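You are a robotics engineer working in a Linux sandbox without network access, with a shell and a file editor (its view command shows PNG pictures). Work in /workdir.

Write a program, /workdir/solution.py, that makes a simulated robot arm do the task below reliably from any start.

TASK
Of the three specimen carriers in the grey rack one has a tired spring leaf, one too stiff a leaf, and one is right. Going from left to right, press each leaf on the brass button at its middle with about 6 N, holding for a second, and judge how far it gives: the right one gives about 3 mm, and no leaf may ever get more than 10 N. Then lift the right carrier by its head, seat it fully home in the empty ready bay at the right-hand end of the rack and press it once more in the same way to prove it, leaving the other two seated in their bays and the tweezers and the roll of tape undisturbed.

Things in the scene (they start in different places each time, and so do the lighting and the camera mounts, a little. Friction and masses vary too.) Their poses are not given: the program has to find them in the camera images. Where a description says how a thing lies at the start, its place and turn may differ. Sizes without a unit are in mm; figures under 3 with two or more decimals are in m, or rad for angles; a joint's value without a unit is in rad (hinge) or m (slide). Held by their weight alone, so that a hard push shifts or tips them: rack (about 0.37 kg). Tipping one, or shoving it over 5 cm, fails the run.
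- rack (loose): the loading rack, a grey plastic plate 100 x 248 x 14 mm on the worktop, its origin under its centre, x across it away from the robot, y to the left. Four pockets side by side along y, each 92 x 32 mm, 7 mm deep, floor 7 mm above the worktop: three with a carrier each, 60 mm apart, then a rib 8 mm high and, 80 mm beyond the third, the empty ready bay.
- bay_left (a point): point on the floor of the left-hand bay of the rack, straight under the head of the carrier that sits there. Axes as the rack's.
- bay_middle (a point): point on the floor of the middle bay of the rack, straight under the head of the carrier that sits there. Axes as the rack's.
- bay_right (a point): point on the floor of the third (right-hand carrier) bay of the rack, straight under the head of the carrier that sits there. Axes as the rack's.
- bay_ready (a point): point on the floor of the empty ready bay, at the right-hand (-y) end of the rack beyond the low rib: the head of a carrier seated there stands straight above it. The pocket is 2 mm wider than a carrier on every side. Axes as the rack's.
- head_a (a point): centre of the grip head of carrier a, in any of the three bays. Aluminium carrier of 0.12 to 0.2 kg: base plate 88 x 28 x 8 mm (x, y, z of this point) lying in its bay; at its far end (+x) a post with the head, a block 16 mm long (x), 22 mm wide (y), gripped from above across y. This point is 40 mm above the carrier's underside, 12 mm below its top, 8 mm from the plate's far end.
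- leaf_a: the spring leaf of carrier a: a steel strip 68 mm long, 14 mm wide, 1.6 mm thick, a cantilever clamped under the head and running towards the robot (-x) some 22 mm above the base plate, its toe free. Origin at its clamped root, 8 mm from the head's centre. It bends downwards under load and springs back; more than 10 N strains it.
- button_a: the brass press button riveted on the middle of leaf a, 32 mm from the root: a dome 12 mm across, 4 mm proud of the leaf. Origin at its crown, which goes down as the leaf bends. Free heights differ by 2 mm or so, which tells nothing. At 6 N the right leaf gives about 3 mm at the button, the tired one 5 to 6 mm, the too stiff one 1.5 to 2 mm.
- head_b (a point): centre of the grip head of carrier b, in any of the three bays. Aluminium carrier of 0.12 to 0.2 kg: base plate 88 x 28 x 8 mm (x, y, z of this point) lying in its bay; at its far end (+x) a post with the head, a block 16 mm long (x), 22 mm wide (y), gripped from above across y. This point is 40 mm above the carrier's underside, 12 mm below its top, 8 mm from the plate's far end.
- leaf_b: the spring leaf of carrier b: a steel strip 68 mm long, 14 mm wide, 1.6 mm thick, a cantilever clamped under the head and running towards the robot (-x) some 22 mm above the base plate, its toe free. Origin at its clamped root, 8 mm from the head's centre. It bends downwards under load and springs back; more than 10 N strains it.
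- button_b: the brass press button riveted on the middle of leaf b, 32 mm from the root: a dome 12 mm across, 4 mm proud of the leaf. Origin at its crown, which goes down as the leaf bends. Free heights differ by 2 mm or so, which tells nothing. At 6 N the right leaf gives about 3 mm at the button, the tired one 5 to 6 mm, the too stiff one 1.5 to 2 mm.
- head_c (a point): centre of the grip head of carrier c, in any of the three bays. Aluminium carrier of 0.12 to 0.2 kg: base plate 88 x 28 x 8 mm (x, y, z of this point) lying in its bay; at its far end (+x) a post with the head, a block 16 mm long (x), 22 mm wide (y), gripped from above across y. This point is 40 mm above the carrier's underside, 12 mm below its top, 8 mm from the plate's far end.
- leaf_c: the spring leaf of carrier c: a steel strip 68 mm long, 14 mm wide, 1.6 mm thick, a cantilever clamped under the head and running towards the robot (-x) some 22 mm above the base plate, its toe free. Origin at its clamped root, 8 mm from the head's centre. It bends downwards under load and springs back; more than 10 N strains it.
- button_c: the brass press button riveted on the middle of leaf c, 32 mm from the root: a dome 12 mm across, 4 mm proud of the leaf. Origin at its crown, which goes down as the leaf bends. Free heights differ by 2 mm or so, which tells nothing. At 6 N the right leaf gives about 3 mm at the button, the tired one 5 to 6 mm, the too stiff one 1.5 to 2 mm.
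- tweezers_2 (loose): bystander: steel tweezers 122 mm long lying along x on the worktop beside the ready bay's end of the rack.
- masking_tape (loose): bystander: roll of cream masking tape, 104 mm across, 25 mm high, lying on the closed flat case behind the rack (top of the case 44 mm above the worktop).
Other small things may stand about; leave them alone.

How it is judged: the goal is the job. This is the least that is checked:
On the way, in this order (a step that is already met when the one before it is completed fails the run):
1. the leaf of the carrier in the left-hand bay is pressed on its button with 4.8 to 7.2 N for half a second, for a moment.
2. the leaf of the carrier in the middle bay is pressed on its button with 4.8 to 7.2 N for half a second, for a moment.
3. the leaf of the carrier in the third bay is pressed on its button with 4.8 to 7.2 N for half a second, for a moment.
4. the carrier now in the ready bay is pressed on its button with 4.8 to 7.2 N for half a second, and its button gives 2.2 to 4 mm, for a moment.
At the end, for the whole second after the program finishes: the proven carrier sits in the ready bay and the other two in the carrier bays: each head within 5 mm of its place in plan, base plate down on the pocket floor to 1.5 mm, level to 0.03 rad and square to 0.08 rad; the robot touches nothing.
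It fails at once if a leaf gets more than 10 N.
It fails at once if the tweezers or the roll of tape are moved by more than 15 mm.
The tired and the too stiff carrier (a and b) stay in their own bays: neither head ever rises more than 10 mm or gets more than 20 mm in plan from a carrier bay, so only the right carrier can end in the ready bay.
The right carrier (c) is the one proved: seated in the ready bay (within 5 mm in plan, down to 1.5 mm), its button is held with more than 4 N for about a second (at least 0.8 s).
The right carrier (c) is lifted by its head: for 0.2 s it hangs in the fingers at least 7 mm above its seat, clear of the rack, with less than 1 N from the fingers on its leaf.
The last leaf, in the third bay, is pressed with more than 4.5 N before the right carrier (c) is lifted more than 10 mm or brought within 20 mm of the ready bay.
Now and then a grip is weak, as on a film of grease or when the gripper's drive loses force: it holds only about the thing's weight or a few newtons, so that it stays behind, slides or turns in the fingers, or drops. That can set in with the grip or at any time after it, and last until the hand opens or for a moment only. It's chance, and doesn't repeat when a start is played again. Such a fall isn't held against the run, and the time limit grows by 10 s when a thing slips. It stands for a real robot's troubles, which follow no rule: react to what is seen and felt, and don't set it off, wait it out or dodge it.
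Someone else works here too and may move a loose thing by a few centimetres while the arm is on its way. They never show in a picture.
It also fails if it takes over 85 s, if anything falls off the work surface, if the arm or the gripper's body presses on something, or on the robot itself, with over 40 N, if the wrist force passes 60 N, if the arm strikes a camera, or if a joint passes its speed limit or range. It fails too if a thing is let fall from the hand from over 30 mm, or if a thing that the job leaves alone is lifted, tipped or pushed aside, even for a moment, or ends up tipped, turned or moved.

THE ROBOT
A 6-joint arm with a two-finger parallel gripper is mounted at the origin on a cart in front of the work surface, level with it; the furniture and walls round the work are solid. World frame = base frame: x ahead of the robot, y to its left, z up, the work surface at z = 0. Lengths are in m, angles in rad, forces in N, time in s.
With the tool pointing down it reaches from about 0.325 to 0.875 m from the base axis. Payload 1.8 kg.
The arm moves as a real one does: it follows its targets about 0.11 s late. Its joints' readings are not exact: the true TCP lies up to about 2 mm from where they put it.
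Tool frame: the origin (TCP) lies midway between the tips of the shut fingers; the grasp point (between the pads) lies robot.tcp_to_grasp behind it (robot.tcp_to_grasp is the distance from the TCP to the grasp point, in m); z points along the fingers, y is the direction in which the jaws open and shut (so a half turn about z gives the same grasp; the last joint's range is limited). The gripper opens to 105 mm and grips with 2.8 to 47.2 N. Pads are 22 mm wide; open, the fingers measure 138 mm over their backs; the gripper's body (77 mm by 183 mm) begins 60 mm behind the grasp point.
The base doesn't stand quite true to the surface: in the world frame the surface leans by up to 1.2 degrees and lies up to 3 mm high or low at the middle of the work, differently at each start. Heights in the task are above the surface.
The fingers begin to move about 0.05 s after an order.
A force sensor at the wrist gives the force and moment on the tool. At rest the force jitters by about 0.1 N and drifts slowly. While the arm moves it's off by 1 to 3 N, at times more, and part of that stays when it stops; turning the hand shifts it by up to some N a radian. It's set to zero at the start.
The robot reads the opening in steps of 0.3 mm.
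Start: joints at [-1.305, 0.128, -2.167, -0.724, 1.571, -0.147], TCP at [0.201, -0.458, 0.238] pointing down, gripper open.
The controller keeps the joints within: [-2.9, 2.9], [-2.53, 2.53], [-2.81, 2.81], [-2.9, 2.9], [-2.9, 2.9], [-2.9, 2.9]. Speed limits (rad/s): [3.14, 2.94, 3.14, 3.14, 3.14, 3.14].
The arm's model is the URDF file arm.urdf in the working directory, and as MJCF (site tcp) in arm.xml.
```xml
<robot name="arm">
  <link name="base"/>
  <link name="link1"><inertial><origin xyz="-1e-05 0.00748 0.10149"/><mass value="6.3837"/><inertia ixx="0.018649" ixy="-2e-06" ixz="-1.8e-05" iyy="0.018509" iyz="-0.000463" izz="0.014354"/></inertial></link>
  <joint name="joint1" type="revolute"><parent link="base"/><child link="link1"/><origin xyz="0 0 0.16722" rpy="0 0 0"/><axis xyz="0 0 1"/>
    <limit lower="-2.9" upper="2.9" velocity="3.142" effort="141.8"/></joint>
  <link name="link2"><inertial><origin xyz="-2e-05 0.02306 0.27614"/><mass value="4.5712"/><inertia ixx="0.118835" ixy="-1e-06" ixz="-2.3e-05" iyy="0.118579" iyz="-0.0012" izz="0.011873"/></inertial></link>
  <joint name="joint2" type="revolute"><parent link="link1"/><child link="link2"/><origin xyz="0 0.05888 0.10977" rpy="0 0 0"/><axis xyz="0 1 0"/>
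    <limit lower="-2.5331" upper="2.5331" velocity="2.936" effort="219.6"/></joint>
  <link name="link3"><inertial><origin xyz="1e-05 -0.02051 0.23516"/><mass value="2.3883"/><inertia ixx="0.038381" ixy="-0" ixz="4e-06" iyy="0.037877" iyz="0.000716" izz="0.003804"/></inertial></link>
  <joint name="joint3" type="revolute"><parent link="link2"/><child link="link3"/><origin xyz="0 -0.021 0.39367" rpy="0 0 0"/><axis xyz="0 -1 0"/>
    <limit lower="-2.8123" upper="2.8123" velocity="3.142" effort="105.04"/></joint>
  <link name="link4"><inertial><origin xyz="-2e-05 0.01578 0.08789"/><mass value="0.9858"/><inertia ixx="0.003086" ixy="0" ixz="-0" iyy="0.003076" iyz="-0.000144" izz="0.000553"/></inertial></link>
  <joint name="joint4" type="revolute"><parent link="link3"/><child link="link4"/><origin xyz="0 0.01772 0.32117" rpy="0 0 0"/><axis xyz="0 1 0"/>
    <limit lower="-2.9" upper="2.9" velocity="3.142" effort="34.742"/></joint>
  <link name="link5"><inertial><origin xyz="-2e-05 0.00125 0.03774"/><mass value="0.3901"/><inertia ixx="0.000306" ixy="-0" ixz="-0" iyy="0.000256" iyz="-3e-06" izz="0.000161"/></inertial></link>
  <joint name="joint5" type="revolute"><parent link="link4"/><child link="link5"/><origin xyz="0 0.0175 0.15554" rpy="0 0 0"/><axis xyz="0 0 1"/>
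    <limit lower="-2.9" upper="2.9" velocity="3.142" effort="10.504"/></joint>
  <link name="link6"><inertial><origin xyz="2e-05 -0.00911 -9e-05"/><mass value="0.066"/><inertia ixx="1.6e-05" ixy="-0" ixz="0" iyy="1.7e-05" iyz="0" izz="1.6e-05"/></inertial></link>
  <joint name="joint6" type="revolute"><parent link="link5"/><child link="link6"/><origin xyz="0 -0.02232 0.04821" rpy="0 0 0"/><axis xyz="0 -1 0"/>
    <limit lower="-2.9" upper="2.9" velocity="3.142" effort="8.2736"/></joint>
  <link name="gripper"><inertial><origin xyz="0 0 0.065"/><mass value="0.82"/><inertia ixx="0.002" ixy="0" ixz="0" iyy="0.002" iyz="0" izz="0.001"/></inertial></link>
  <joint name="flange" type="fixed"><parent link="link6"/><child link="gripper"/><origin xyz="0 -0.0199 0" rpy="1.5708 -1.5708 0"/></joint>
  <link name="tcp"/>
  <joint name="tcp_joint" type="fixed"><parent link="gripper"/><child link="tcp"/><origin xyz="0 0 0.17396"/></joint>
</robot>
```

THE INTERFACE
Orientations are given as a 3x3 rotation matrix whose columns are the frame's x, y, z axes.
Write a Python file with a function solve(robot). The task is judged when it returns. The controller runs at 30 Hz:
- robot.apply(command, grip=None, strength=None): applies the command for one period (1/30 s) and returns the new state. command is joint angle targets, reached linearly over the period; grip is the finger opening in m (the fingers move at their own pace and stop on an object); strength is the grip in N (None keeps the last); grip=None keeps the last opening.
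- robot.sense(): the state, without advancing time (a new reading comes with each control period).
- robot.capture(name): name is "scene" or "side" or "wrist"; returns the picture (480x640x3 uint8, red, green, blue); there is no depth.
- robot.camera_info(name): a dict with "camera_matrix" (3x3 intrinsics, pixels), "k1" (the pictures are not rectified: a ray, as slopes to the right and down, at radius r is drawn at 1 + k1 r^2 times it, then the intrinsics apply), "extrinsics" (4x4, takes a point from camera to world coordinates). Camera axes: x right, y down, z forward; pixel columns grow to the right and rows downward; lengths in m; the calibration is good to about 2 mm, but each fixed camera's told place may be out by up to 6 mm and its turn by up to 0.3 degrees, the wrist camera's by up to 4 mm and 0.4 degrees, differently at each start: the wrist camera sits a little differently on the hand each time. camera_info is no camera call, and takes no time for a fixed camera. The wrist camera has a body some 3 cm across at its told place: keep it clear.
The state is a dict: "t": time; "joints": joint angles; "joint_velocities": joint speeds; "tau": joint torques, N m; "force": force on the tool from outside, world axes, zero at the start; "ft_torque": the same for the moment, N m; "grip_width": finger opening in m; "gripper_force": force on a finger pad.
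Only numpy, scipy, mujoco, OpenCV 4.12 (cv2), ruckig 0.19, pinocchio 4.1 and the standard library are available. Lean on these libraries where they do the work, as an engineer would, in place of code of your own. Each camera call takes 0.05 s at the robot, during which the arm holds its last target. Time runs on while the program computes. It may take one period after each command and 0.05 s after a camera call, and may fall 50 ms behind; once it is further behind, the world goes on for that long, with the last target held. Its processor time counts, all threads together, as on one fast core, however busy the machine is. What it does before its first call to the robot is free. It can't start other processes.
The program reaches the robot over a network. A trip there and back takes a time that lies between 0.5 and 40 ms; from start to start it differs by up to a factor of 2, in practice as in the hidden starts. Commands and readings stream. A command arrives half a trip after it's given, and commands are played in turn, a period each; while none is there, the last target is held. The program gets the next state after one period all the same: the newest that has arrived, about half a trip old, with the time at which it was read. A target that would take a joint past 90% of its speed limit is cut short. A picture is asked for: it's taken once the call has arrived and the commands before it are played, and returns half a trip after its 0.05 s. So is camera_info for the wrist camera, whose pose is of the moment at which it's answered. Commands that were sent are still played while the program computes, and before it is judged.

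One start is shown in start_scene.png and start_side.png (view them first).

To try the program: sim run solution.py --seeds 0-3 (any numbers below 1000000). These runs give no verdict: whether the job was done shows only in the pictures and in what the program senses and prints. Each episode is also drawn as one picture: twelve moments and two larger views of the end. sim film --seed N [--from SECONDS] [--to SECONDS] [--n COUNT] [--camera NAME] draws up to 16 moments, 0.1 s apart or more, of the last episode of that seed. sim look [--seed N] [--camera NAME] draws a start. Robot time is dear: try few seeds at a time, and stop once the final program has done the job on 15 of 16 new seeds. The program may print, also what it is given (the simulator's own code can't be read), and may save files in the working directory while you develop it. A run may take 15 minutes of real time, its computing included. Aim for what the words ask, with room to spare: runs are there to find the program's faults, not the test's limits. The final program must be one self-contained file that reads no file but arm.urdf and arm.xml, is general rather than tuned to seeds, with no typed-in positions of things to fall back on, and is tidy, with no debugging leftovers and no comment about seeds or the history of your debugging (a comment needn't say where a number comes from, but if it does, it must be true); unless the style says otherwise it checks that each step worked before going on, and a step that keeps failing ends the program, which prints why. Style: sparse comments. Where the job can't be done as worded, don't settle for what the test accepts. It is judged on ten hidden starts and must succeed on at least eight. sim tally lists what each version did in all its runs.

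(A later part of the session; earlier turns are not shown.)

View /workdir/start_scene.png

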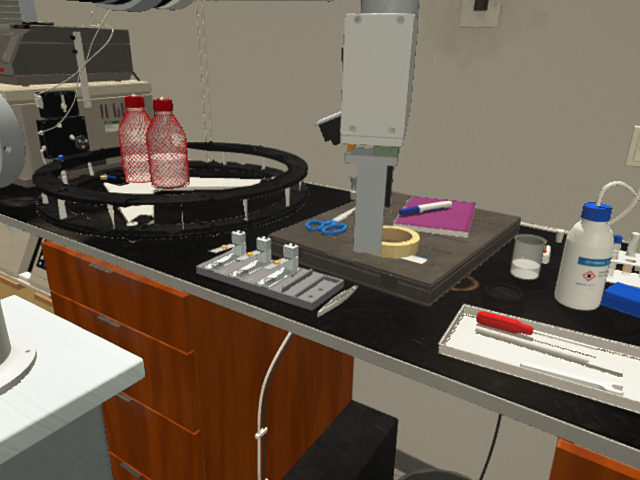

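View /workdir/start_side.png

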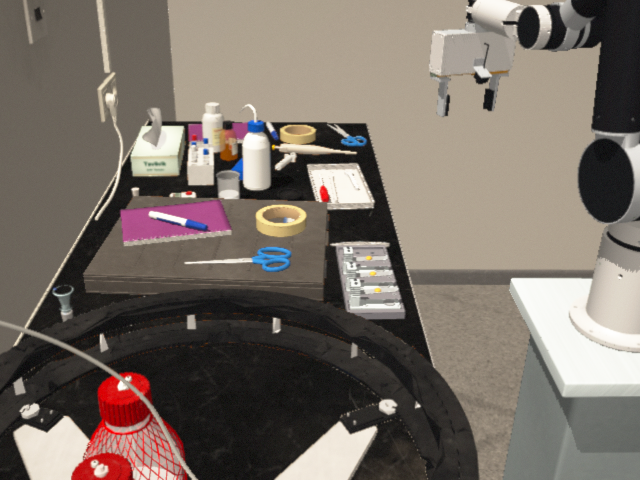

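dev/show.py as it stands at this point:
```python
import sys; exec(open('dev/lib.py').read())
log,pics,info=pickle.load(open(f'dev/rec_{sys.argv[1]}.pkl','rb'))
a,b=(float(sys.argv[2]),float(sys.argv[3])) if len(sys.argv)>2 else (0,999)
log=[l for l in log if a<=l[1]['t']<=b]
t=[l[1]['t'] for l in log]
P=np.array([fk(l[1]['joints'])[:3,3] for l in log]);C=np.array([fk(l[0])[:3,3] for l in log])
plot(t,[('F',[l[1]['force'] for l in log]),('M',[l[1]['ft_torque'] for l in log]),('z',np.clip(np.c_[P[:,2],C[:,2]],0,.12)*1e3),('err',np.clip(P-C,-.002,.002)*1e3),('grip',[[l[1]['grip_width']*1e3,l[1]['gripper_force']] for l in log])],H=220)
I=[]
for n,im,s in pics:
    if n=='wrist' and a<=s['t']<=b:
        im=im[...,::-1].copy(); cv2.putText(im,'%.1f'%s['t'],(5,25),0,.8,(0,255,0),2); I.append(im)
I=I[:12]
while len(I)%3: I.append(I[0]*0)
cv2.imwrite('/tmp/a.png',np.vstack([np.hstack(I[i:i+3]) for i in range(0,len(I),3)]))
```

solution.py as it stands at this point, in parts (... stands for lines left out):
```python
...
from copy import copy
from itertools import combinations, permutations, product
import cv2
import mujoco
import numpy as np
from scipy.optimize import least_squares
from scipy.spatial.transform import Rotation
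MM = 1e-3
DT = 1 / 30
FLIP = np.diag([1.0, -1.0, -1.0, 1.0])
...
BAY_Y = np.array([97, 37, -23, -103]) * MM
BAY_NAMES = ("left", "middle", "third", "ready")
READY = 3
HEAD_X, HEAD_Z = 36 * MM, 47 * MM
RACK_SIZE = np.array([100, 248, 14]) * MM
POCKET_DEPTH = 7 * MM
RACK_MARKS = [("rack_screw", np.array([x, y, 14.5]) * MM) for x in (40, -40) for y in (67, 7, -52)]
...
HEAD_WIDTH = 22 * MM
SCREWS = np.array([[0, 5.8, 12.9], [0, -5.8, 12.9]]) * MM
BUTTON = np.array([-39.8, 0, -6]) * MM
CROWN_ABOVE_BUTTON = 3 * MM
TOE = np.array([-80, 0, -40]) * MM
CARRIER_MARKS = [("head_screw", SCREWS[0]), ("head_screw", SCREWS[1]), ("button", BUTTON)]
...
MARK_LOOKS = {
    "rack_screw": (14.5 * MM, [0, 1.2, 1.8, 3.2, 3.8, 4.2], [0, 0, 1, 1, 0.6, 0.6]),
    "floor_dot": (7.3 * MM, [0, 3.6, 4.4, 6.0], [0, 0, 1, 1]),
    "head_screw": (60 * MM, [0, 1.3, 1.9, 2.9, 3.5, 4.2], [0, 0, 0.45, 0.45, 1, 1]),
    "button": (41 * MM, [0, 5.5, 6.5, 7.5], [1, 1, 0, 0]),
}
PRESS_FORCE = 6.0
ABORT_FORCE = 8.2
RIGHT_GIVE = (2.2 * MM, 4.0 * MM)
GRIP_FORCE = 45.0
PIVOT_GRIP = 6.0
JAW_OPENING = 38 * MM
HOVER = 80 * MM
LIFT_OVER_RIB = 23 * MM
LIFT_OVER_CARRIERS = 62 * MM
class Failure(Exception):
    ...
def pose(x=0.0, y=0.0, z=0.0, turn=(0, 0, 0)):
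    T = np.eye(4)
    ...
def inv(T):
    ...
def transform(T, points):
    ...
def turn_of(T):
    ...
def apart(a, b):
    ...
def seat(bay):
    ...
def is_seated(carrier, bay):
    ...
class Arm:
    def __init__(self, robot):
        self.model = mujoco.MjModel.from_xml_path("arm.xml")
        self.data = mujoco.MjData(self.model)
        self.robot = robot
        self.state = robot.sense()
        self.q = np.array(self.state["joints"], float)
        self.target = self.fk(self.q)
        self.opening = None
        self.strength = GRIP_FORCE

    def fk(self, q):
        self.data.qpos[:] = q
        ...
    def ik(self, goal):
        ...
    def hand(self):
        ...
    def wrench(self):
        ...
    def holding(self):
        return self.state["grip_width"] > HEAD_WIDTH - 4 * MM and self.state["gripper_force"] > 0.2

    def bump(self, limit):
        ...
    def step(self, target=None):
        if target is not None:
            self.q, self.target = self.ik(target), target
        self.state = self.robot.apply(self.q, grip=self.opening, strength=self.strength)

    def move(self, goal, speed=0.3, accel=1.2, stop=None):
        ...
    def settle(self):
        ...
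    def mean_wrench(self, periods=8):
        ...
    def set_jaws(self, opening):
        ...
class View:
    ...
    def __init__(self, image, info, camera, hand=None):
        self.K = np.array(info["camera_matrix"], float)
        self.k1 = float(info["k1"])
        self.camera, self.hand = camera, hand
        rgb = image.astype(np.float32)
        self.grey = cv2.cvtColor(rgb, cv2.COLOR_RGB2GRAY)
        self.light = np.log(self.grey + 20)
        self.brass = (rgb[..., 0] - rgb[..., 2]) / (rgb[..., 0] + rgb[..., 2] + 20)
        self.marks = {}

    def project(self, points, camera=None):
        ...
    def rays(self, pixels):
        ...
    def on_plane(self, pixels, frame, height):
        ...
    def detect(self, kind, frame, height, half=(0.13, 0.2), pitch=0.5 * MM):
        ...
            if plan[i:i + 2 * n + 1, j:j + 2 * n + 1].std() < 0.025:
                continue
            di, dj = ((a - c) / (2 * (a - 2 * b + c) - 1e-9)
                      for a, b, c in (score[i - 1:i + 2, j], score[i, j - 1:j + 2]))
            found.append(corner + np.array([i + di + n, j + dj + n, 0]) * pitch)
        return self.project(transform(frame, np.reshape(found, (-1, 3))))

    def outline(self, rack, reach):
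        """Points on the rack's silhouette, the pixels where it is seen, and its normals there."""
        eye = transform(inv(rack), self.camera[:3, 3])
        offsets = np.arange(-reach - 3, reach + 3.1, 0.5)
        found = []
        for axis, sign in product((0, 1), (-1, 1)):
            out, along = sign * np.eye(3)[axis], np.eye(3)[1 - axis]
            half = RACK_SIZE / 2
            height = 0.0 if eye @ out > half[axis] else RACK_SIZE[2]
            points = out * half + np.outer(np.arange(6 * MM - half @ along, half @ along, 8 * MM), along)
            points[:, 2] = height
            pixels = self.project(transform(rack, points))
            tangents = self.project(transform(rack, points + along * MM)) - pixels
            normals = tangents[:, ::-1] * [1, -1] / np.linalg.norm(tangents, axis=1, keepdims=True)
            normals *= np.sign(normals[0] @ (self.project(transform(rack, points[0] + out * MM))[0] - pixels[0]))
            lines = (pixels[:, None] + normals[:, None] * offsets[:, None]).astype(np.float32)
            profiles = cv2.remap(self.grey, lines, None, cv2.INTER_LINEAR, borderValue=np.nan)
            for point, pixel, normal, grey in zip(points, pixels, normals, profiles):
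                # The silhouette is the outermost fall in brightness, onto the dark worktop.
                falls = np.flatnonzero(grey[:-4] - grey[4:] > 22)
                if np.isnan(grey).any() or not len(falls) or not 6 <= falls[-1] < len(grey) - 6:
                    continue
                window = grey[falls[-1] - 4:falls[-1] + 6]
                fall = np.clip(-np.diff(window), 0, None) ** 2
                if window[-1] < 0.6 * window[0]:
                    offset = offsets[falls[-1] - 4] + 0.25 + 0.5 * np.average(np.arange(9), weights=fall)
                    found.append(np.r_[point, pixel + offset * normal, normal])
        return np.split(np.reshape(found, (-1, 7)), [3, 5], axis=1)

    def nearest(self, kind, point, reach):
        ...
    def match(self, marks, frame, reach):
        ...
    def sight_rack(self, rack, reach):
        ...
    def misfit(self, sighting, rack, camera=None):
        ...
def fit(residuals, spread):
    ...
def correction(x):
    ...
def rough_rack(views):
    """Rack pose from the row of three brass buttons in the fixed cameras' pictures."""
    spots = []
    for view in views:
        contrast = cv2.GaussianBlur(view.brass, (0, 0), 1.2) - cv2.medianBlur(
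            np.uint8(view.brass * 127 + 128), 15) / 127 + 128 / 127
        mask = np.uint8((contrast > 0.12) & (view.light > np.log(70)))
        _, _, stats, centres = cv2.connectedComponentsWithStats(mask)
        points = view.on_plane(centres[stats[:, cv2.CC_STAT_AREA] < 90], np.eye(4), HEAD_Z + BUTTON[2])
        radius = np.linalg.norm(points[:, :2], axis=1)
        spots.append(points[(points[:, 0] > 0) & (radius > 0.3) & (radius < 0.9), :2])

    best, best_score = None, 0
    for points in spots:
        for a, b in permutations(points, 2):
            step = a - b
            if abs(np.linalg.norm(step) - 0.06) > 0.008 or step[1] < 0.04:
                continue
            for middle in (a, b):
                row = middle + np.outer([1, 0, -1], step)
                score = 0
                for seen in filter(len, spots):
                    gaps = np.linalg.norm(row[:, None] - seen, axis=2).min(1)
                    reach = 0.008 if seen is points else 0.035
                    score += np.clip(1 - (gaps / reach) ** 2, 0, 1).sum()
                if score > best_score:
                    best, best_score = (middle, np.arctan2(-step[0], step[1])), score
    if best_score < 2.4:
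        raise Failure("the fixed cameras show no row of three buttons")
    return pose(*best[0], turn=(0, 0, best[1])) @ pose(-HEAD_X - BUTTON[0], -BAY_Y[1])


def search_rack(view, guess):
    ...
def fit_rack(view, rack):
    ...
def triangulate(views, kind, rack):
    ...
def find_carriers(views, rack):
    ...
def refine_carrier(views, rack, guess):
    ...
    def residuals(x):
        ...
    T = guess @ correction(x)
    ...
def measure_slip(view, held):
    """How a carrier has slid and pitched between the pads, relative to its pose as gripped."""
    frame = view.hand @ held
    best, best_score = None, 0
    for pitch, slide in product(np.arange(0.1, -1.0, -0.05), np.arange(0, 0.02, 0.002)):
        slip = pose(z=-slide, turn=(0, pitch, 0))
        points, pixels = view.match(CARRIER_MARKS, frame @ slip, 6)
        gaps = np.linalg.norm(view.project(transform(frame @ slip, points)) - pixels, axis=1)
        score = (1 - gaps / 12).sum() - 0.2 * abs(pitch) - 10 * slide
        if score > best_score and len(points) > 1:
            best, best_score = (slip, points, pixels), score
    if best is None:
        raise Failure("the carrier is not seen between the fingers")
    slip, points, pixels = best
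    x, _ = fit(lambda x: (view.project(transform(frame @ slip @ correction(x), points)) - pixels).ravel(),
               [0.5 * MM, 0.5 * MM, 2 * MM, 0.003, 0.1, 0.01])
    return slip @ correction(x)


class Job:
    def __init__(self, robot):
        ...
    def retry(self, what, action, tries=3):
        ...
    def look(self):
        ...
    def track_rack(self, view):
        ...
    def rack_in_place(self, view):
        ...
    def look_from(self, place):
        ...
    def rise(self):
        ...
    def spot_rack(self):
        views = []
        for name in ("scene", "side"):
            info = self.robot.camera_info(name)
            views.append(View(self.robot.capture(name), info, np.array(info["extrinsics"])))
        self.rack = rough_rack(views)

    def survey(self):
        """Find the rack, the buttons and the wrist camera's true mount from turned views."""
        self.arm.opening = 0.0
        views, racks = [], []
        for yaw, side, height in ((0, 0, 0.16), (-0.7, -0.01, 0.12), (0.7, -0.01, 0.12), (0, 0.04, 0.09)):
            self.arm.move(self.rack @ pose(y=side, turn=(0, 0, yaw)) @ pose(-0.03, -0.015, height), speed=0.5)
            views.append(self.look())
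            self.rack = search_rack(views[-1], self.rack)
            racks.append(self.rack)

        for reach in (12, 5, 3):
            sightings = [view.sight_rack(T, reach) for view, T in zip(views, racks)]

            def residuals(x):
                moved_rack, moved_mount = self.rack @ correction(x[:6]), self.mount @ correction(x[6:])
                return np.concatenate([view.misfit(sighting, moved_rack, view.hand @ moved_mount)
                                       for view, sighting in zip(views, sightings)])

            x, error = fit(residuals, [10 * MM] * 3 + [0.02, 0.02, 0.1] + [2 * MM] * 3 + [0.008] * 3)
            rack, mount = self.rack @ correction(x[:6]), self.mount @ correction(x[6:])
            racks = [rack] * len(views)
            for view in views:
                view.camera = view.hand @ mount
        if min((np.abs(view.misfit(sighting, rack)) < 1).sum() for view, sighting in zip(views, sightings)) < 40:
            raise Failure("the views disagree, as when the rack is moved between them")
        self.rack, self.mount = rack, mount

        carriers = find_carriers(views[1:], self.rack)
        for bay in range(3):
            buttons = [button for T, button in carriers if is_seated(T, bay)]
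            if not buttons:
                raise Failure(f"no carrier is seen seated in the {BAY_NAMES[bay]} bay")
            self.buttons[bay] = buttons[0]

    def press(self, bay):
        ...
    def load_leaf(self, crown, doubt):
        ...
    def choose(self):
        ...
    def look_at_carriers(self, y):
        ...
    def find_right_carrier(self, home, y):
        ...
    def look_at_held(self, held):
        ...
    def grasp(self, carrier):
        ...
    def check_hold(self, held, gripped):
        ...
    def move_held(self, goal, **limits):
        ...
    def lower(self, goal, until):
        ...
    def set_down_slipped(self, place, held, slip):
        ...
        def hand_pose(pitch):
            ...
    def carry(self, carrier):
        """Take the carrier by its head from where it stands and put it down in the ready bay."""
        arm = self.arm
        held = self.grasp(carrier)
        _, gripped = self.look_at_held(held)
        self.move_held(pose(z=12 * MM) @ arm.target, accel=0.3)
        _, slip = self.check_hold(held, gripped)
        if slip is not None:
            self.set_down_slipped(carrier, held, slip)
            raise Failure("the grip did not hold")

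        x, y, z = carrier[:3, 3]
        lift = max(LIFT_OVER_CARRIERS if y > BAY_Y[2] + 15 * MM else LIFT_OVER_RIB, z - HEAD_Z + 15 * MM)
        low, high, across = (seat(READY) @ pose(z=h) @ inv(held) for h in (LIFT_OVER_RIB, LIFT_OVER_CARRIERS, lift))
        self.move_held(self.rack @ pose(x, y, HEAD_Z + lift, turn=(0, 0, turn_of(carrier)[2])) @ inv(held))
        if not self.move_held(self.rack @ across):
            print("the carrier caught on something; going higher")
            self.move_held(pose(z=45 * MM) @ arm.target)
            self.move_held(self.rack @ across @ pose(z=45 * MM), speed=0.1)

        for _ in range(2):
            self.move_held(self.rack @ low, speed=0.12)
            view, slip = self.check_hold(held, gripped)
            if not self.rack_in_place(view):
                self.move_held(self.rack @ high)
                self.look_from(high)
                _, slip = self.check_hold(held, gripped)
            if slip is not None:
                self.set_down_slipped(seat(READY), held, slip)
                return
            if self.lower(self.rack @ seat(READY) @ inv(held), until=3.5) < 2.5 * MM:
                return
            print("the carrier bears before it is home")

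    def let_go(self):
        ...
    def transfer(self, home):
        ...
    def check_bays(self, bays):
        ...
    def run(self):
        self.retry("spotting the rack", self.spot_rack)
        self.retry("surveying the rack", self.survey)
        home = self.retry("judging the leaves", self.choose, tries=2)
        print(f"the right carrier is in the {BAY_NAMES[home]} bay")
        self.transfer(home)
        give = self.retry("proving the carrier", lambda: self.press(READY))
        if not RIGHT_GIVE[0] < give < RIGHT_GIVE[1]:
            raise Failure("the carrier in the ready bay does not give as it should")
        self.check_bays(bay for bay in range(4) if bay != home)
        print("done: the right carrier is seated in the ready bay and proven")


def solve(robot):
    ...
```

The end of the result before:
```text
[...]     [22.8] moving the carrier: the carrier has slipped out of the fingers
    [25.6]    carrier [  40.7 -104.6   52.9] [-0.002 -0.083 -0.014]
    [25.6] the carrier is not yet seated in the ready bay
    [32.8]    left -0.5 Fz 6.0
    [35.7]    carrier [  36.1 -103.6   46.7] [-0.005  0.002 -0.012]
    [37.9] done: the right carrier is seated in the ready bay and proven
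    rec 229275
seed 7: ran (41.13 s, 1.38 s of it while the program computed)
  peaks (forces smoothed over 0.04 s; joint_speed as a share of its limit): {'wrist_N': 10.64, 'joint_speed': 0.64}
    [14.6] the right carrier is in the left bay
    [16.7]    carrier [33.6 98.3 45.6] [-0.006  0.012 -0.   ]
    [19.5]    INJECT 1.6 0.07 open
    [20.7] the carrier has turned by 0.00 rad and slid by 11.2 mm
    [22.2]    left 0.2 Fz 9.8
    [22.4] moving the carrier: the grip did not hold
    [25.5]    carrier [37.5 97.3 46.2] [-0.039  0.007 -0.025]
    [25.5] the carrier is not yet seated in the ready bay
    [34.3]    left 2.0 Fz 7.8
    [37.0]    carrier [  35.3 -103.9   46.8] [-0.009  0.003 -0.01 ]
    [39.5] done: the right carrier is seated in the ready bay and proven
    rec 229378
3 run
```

```bash
cd /workdir; python3 dev/show.py 228596 17 30; cp /tmp/a.png /tmp/b.png; python3 dev/show.py 229378 26 38
```

View /tmp/b.png

View /tmp/p.png

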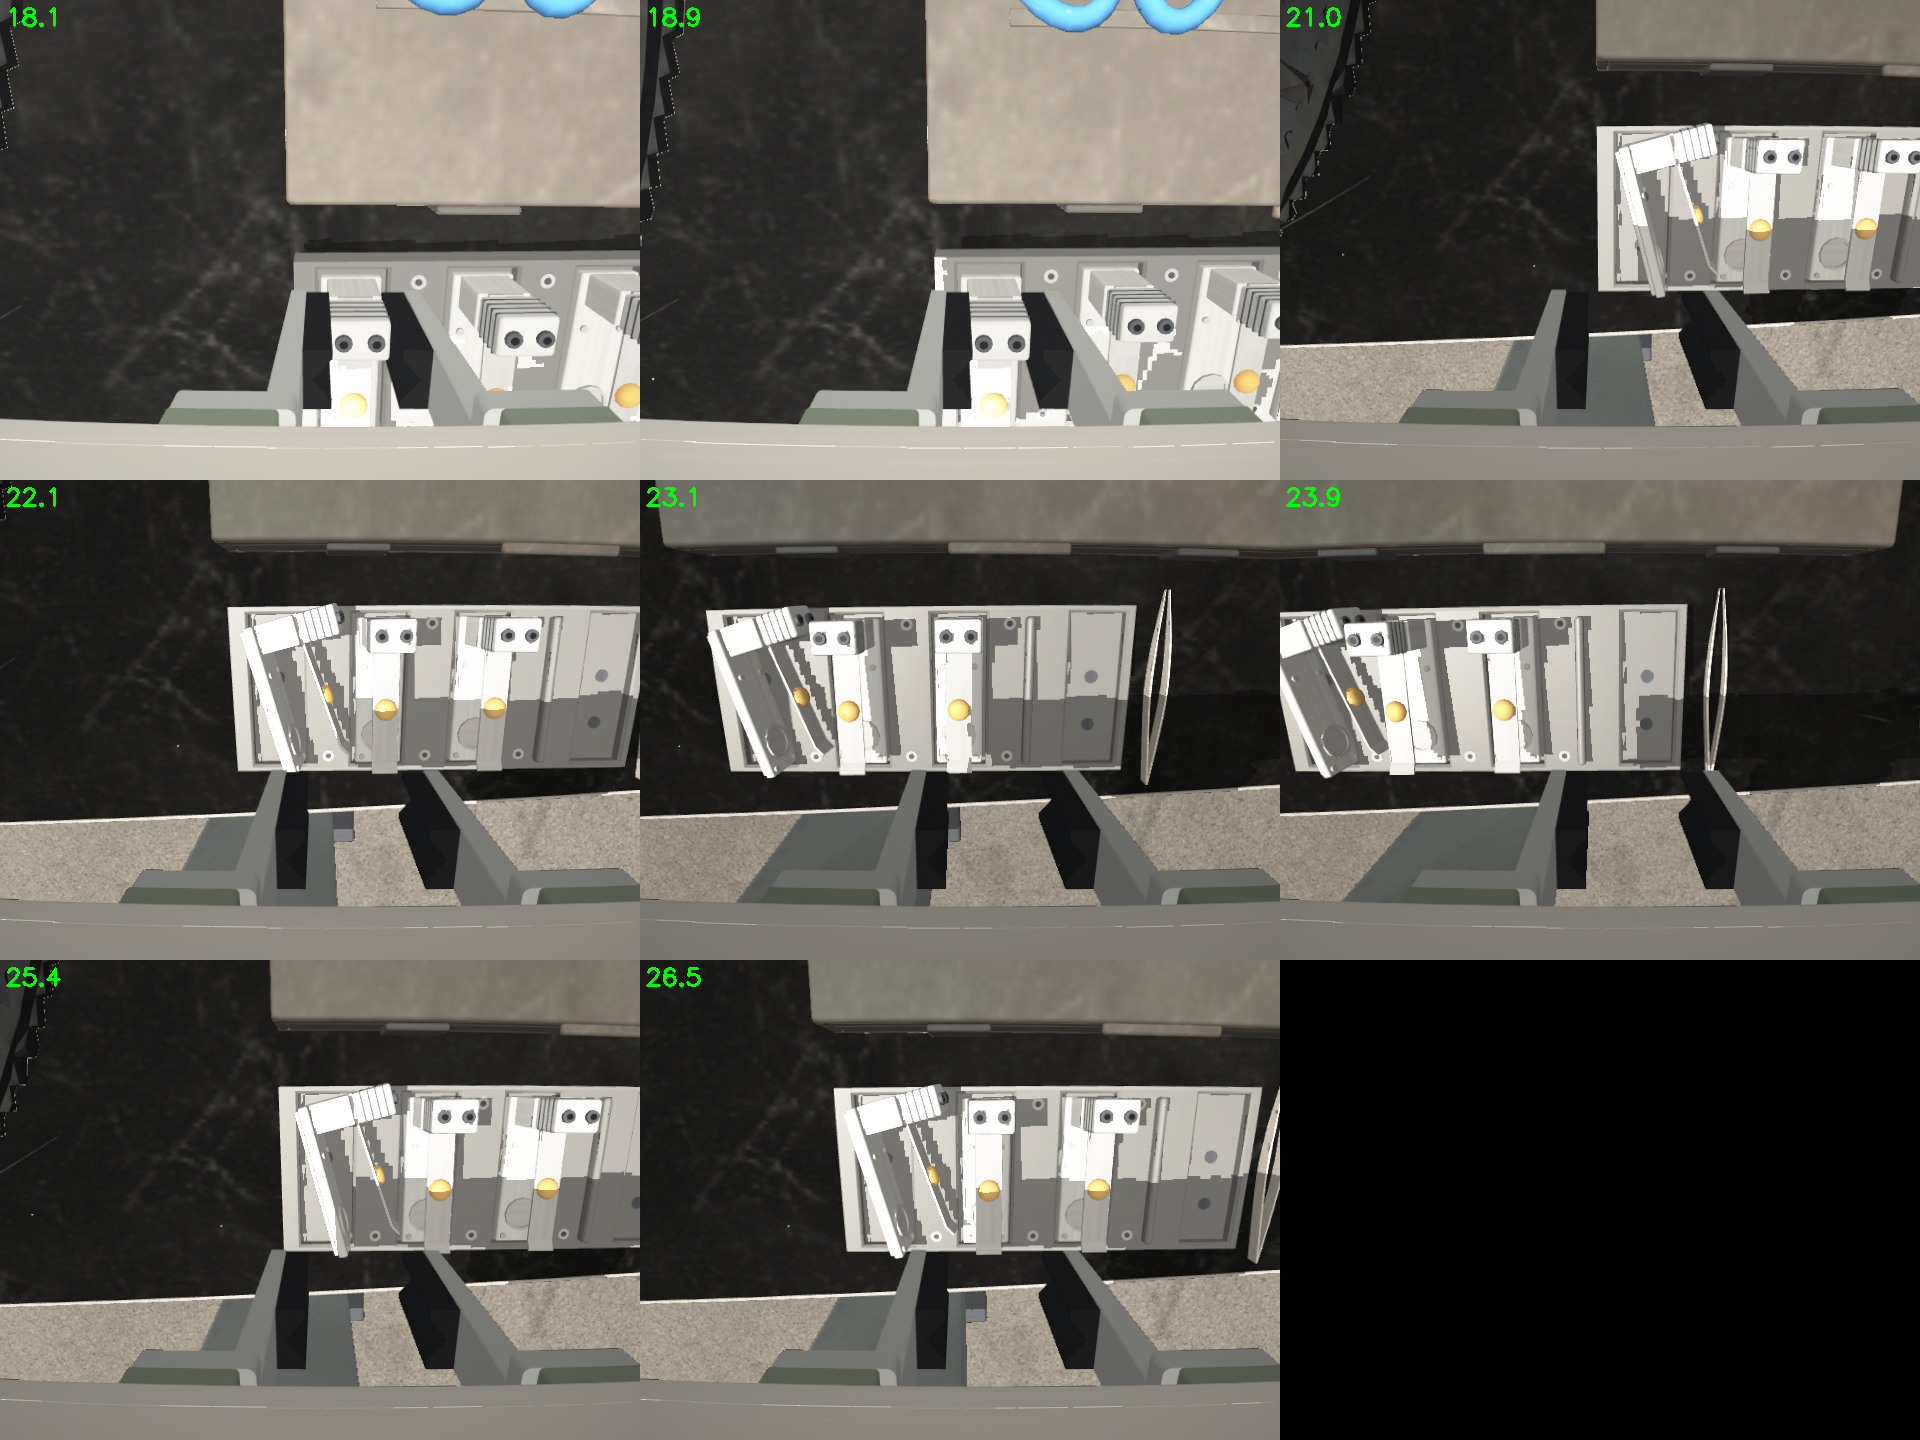

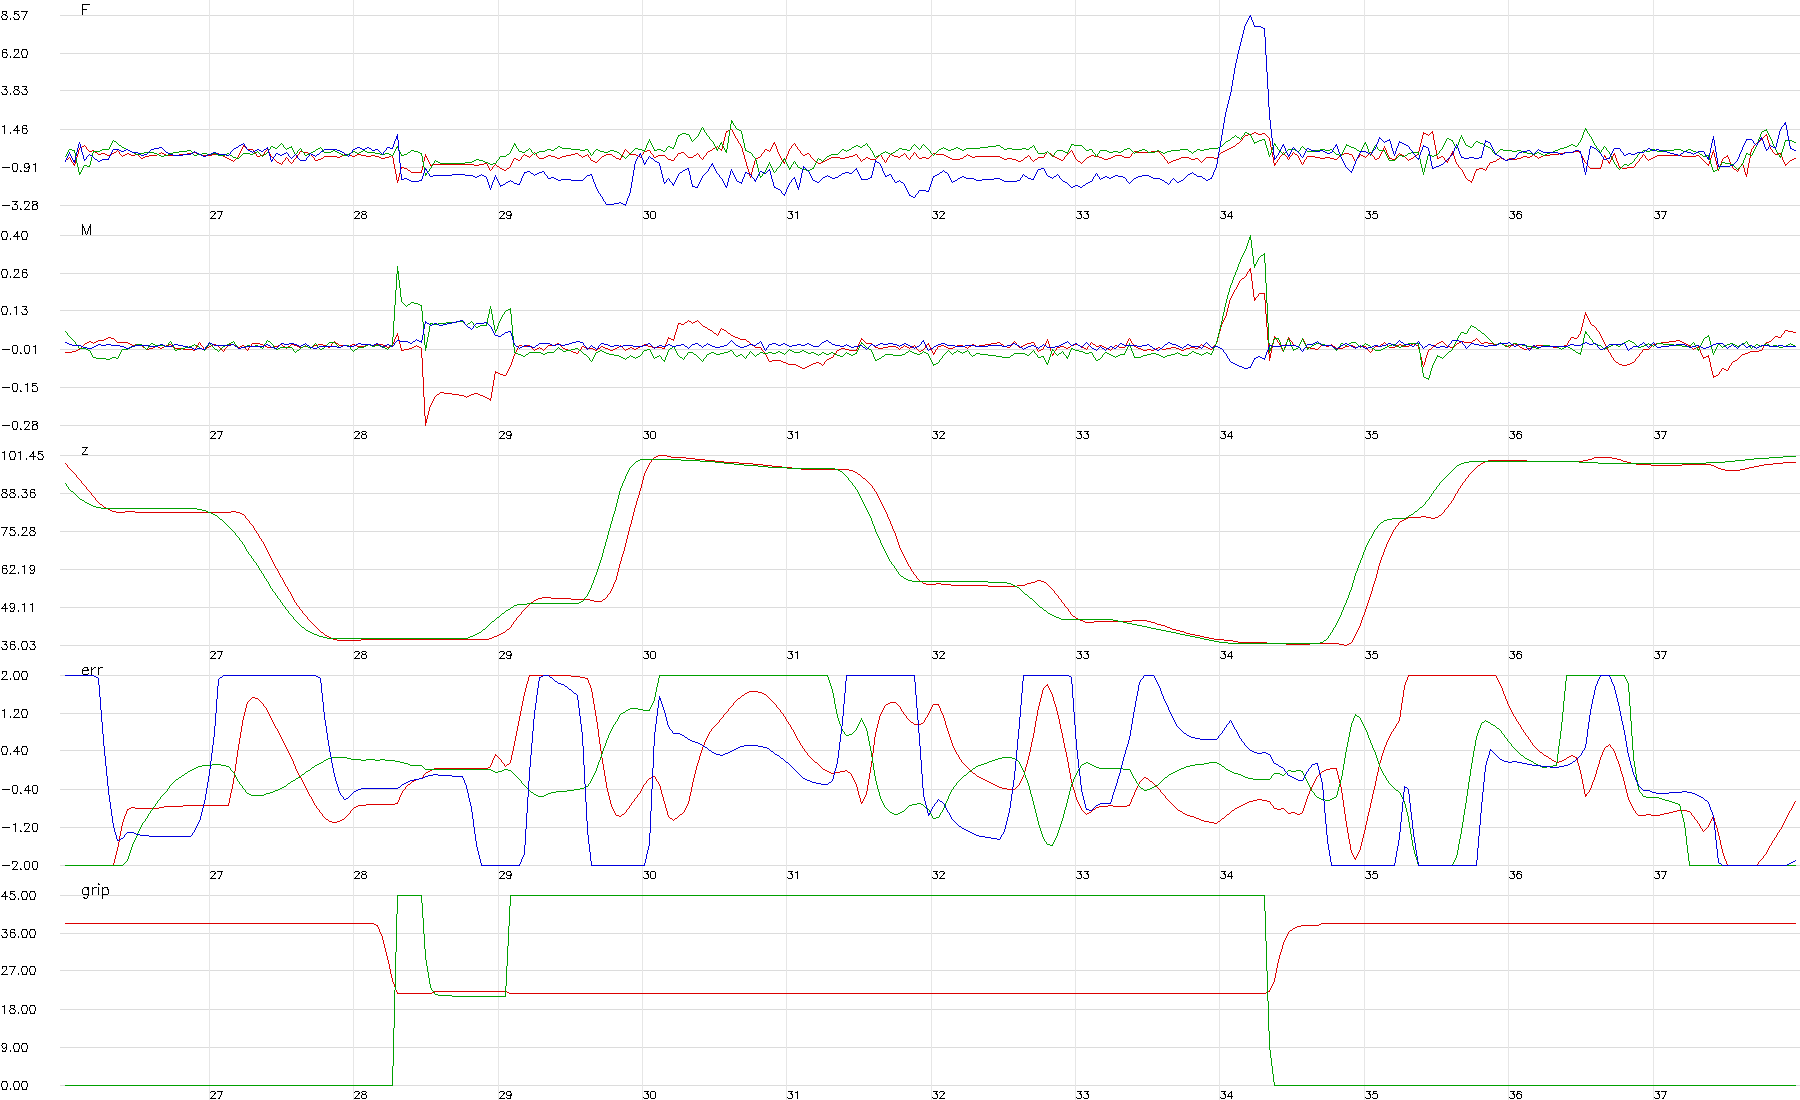

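```bash
cd /workdir; cat > dev/edit5.py <<'E'
s=open('solution.py').read()
def rep(a,b):
    global s
    assert s.count(a)==1,a
    s=s.replace(a,b)
def between(a,b,new):
    global s
    i=s.index(a); j=s.index(b,i); s=s[:i]+new+s[j:]
rep('''        self.strength = GRIP_FORCE

''','''        self.strength = GRIP_FORCE
        self.periods_empty = 0

''')
rep('''self.state["gripper_force"] > 0.2''','self.periods_empty < 4')
rep('''strength=self.strength)
''','''strength=self.strength)
        self.periods_empty = 0 if self.state["gripper_force"] > 0.05 else self.periods_empty + 1
''')
between('        self.move_held(self.rack @ pose(x, y, HEAD_Z + lift','        for _ in range(2):','''        up = pose(x, y, HEAD_Z + lift, turn=(0, 0, turn_of(carrier)[2])) @ inv(held)
        if not (self.move_held(self.rack @ up) and self.move_held(self.rack @ across)):
            print("the carrier caught on something; going higher")
            across = across @ pose(z=45 * MM)
            up = pose(z=(self.rack @ across)[2, 3] - arm.target[2, 3]) @ arm.target
            if not (self.move_held(up, speed=0.1) and self.move_held(self.rack @ across, speed=0.15)):
                raise Failure("the carrier is stuck")

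''')
between('        if min((np.abs(view.misfit(sighting, rack))','        self.rack, self.mount = rack, mount','''        if any(apart(search_rack(view, rack), rack) > 5 * MM or (np.abs(view.misfit(sighting, rack)) < 1).sum() < 35
               for view, sighting in zip(views, sightings)):
            raise Failure("the views disagree, as when the rack is moved between them")
''')
rep('''        self.rack = rough_rack(views)
''','''        try:
            self.rack = rough_rack(views)
        except Failure:
            if self.rack is None:
                raise
''')
rep('''        self.arm.opening = 0.0
        views, racks''','''        self.spot_rack()
        self.arm.opening = 0.0
        views, racks''')
rep('''        self.retry("spotting the rack", self.spot_rack)
''','')
open('solution.py','w').write(s)
E
python3 dev/edit5.py
cat > dev/p2.py <<'E'
import pickle
def solve(robot):
    o=[(robot.capture(n),robot.camera_info(n)) for n in ('scene','side')]
    pickle.dump(o,open('dev/fix_%d.pkl'%int(abs(o[1][1]['extrinsics'][0][3])*1e7),'wb'))
E
sim run dev/p2.py --seeds 10-25 | tail -1
cat > dev/t6.py <<'E'
import glob,pickle,sys
src=open('solution.py').read().replace("    if best_score < 2.4:","    print('%.2f'%best_score,[len(p) for p in spots],end=' ')\n    if best_score < 2.4:")
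exec(src); np.set_printoptions(precision=3,suppress=True)
for f in sorted(glob.glob('dev/fix_*.pkl')):
    V=[View(im,c,np.array(c['extrinsics'])) for im,c in pickle.load(open(f,'rb'))]
    for vs in (V,V[:1],V[1:]):
        try: R=rough_rack(vs); print(R[:2,3],'%.2f'%turn_of(R)[2],end=' | ')
        except Failure: print('FAIL',end=' | ')
    print()
E
python3 dev/t6.py
```

```text
16 run
5.79 [63, 36] [ 0.435 -0.086] -0.07 | 3.00 [63] [ 0.257 -0.272] -0.01 | 2.43 [36] [ 0.431 -0.083] -0.03 | 
5.11 [48, 37] [ 0.435 -0.09 ] -0.05 | 2.28 [48] FAIL | 2.86 [37] [ 0.435 -0.09 ] -0.05 | 
3.93 [45, 51] [ 0.436 -0.165] -0.07 | 2.00 [45] FAIL | 2.73 [51] [ 0.436 -0.165] -0.07 | 
3.45 [53, 43] [ 0.441 -0.196] 0.04 | 2.65 [53] [0.218 0.332] -0.52 | 2.80 [43] [0.801 0.259] 0.61 | 
5.47 [80, 61] [ 0.431 -0.124] -0.07 | 2.99 [80] [ 0.258 -0.257] 0.01 | 2.85 [61] [ 0.431 -0.124] -0.07 | 
5.80 [62, 38] [ 0.43  -0.183] 0.00 | 2.99 [62] [ 0.43  -0.183] 0.01 | 2.69 [38] [ 0.43 -0.19] -0.02 | 
5.76 [60, 34] [ 0.422 -0.25 ] 0.03 | 2.98 [60] [ 0.249 -0.337] 0.01 | 2.94 [34] [ 0.422 -0.25 ] 0.03 | 
5.87 [48, 35] [ 0.42  -0.217] -0.02 | 2.98 [48] [ 0.422 -0.223] -0.02 | 2.98 [35] [ 0.421 -0.217] -0.01 | 
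5.62 [55, 38] [ 0.428 -0.09 ] -0.07 | 2.83 [55] [0.203 0.285] -0.50 | 2.77 [38] [ 0.428 -0.09 ] -0.07 | 
4.55 [49, 37] [ 0.424 -0.181] 0.01 | 2.07 [49] FAIL | 2.75 [37] [0.785 0.244] 0.53 | 
5.00 [87, 36] [ 0.434 -0.226] -0.04 | 3.00 [87] [ 0.266 -0.247] -0.02 | 2.98 [36] [ 0.434 -0.226] -0.04 | 
5.86 [73, 46] [ 0.435 -0.179] 0.03 | 3.00 [73] [ 0.435 -0.179] 0.03 | 2.97 [46] [ 0.439 -0.186] 0.06 | 
5.66 [57, 32] [ 0.428 -0.105] -0.06 | 2.89 [57] [ 0.432 -0.115] -0.06 | 2.98 [32] [ 0.429 -0.105] -0.04 | 
3.01 [62, 35] [ 0.629 -0.169] -0.61 | 2.52 [62] [ 0.453 -0.121] -0.07 | 2.59 [35] [ 0.427 -0.139] -0.05 | 
4.71 [52, 32] [ 0.435 -0.142] -0.05 | 2.45 [52] [ 0.435 -0.142] -0.05 | 2.10 [32] FAIL | 
5.13 [59, 37] [ 0.433 -0.156] -0.04 | 2.18 [59] FAIL | 2.90 [37] [ 0.434 -0.155] -0.02 |
```

```bash
cd /workdir; python3 - <<'E'
s=open('solution.py').read()
a=s.index('    spots = []\n    for view in views:'); b=s.index('    best, best_score = None, 0\n    for points in spots')
s=s[:a]+'''    spots = []
    for view in views:
        points = view.on_plane(view.brass_specks(), np.eye(4), HEAD_Z + BUTTON[2])
        radius = np.linalg.norm(points[:, :2], axis=1)
        spots.append(points[(points[:, 0] > 0) & (radius > 0.3) & (radius < 0.9), :2])

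'''+s[b:]
s=s.replace('''    def outline(self''','''    def brass_specks(self):
        """Pixels of small bright brassy blobs on a light, neutral ground: buttons seen from afar."""
        ground = cv2.medianBlur(np.uint8(self.brass * 127 + 128), 15) / 127 - 128 / 127
        bright = cv2.GaussianBlur(self.grey, (0, 0), 1.0) > 70
        mask = (cv2.GaussianBlur(self.brass, (0, 0), 0.8) - ground > 0.12) & (ground < 0.2) & bright & self.yellowish
        _, _, stats, centres = cv2.connectedComponentsWithStats(np.uint8(mask))
        _, _, width, height, area = stats.T
        light_ground = cv2.blur(self.grey, (15, 15))[tuple(np.int32(np.nan_to_num(centres[:, ::-1])).T)] > 55
        return centres[(area >= 4) & (np.maximum(width, height) <= 12) & light_ground]

    def outline(self''')
s=s.replace('''        self.marks = {}
''','''        self.yellowish = rgb[..., 1] - rgb[..., 2] > 0.4 * (rgb[..., 0] - rgb[..., 2])
        self.marks = {}
''')
open('solution.py','w').write(s)
E
cat >> dev/t6.py <<'E'
I=[]
for f in sorted(glob.glob('dev/fix_*.pkl')):
    r=[]
    for (im,c),(x,y) in zip(pickle.load(open(f,'rb')),[(180,200),(290,170)]):
        v=View(im,c,np.array(c['extrinsics'])); o=cv2.resize(im[y:y+160,x:x+160,::-1],None,fx=1.5,fy=1.5)
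        for p in v.brass_specks(): cv2.circle(o,tuple(np.int32((p-[x,y])*1.5+.5)),8,(0,0,255))
        r.append(o)
    I.append(np.hstack(r))
cv2.imwrite('/tmp/a.png',np.vstack([np.hstack(I[i:i+4]) for i in range(0,16,4)]))
E
python3 dev/t6.py
```

View /tmp/a.png

```text
5.84 [9, 4] [ 0.436 -0.086] -0.05 | 2.97 [9] [ 0.436 -0.086] -0.05 | 2.51 [4] [ 0.431 -0.082] -0.03 | 
5.15 [10, 4] [ 0.435 -0.09 ] -0.05 | 2.00 [10] FAIL | 2.90 [4] [ 0.435 -0.09 ] -0.05 | 
4.01 [13, 3] [ 0.436 -0.165] -0.07 | 2.00 [13] FAIL | 2.80 [3] [ 0.436 -0.165] -0.07 | 
3.39 [10, 5] [ 0.441 -0.195] 0.04 | 2.00 [10] FAIL | 2.00 [5] FAIL | 
5.40 [9, 4] [ 0.431 -0.124] -0.07 | 2.39 [9] FAIL | 2.83 [4] [ 0.431 -0.124] -0.07 | 
5.76 [13, 3] [ 0.43  -0.183] 0.01 | 2.96 [13] [ 0.431 -0.183] 0.02 | 2.82 [3] [ 0.43  -0.191] -0.01 | 
5.75 [18, 4] [ 0.422 -0.25 ] 0.03 | 2.97 [18] [ 0.415 -0.252] 0.04 | 2.92 [4] [ 0.422 -0.25 ] 0.03 | 
5.87 [14, 4] [ 0.422 -0.222] -0.02 | 2.99 [14] [ 0.422 -0.222] -0.02 | 2.78 [4] [ 0.421 -0.217] -0.00 | 
5.73 [13, 4] [ 0.428 -0.091] -0.06 | 2.00 [13] FAIL | 2.86 [4] [ 0.428 -0.091] -0.06 | 
4.61 [11, 8] [ 0.411 -0.178] 0.05 | 2.23 [11] FAIL | 2.00 [8] FAIL | 
5.06 [11, 4] [ 0.434 -0.226] -0.04 | 2.91 [11] [ 0.449 -0.218] -0.10 | 3.00 [4] [ 0.434 -0.226] -0.04 | 
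5.84 [8, 4] [ 0.435 -0.179] 0.01 | 3.00 [8] [ 0.435 -0.179] 0.01 | 2.84 [4] [ 0.439 -0.186] 0.06 | 
5.66 [12, 6] [ 0.429 -0.105] -0.06 | 2.85 [12] [ 0.433 -0.114] -0.06 | 2.99 [6] [ 0.429 -0.105] -0.05 | 
2.97 [13, 4] [ 0.454 -0.12 ] -0.07 | 2.69 [13] [ 0.454 -0.12 ] -0.07 | 2.75 [4] [ 0.427 -0.14 ] -0.05 | 
4.96 [11, 4] [ 0.438 -0.141] -0.02 | 2.90 [11] [ 0.438 -0.141] -0.02 | 2.02 [4] FAIL | 
5.06 [11, 4] [ 0.433 -0.156] -0.03 | 2.44 [11] [ 0.441 -0.137] -0.01 | 2.89 [4] [ 0.434 -0.156] -0.02 |
```

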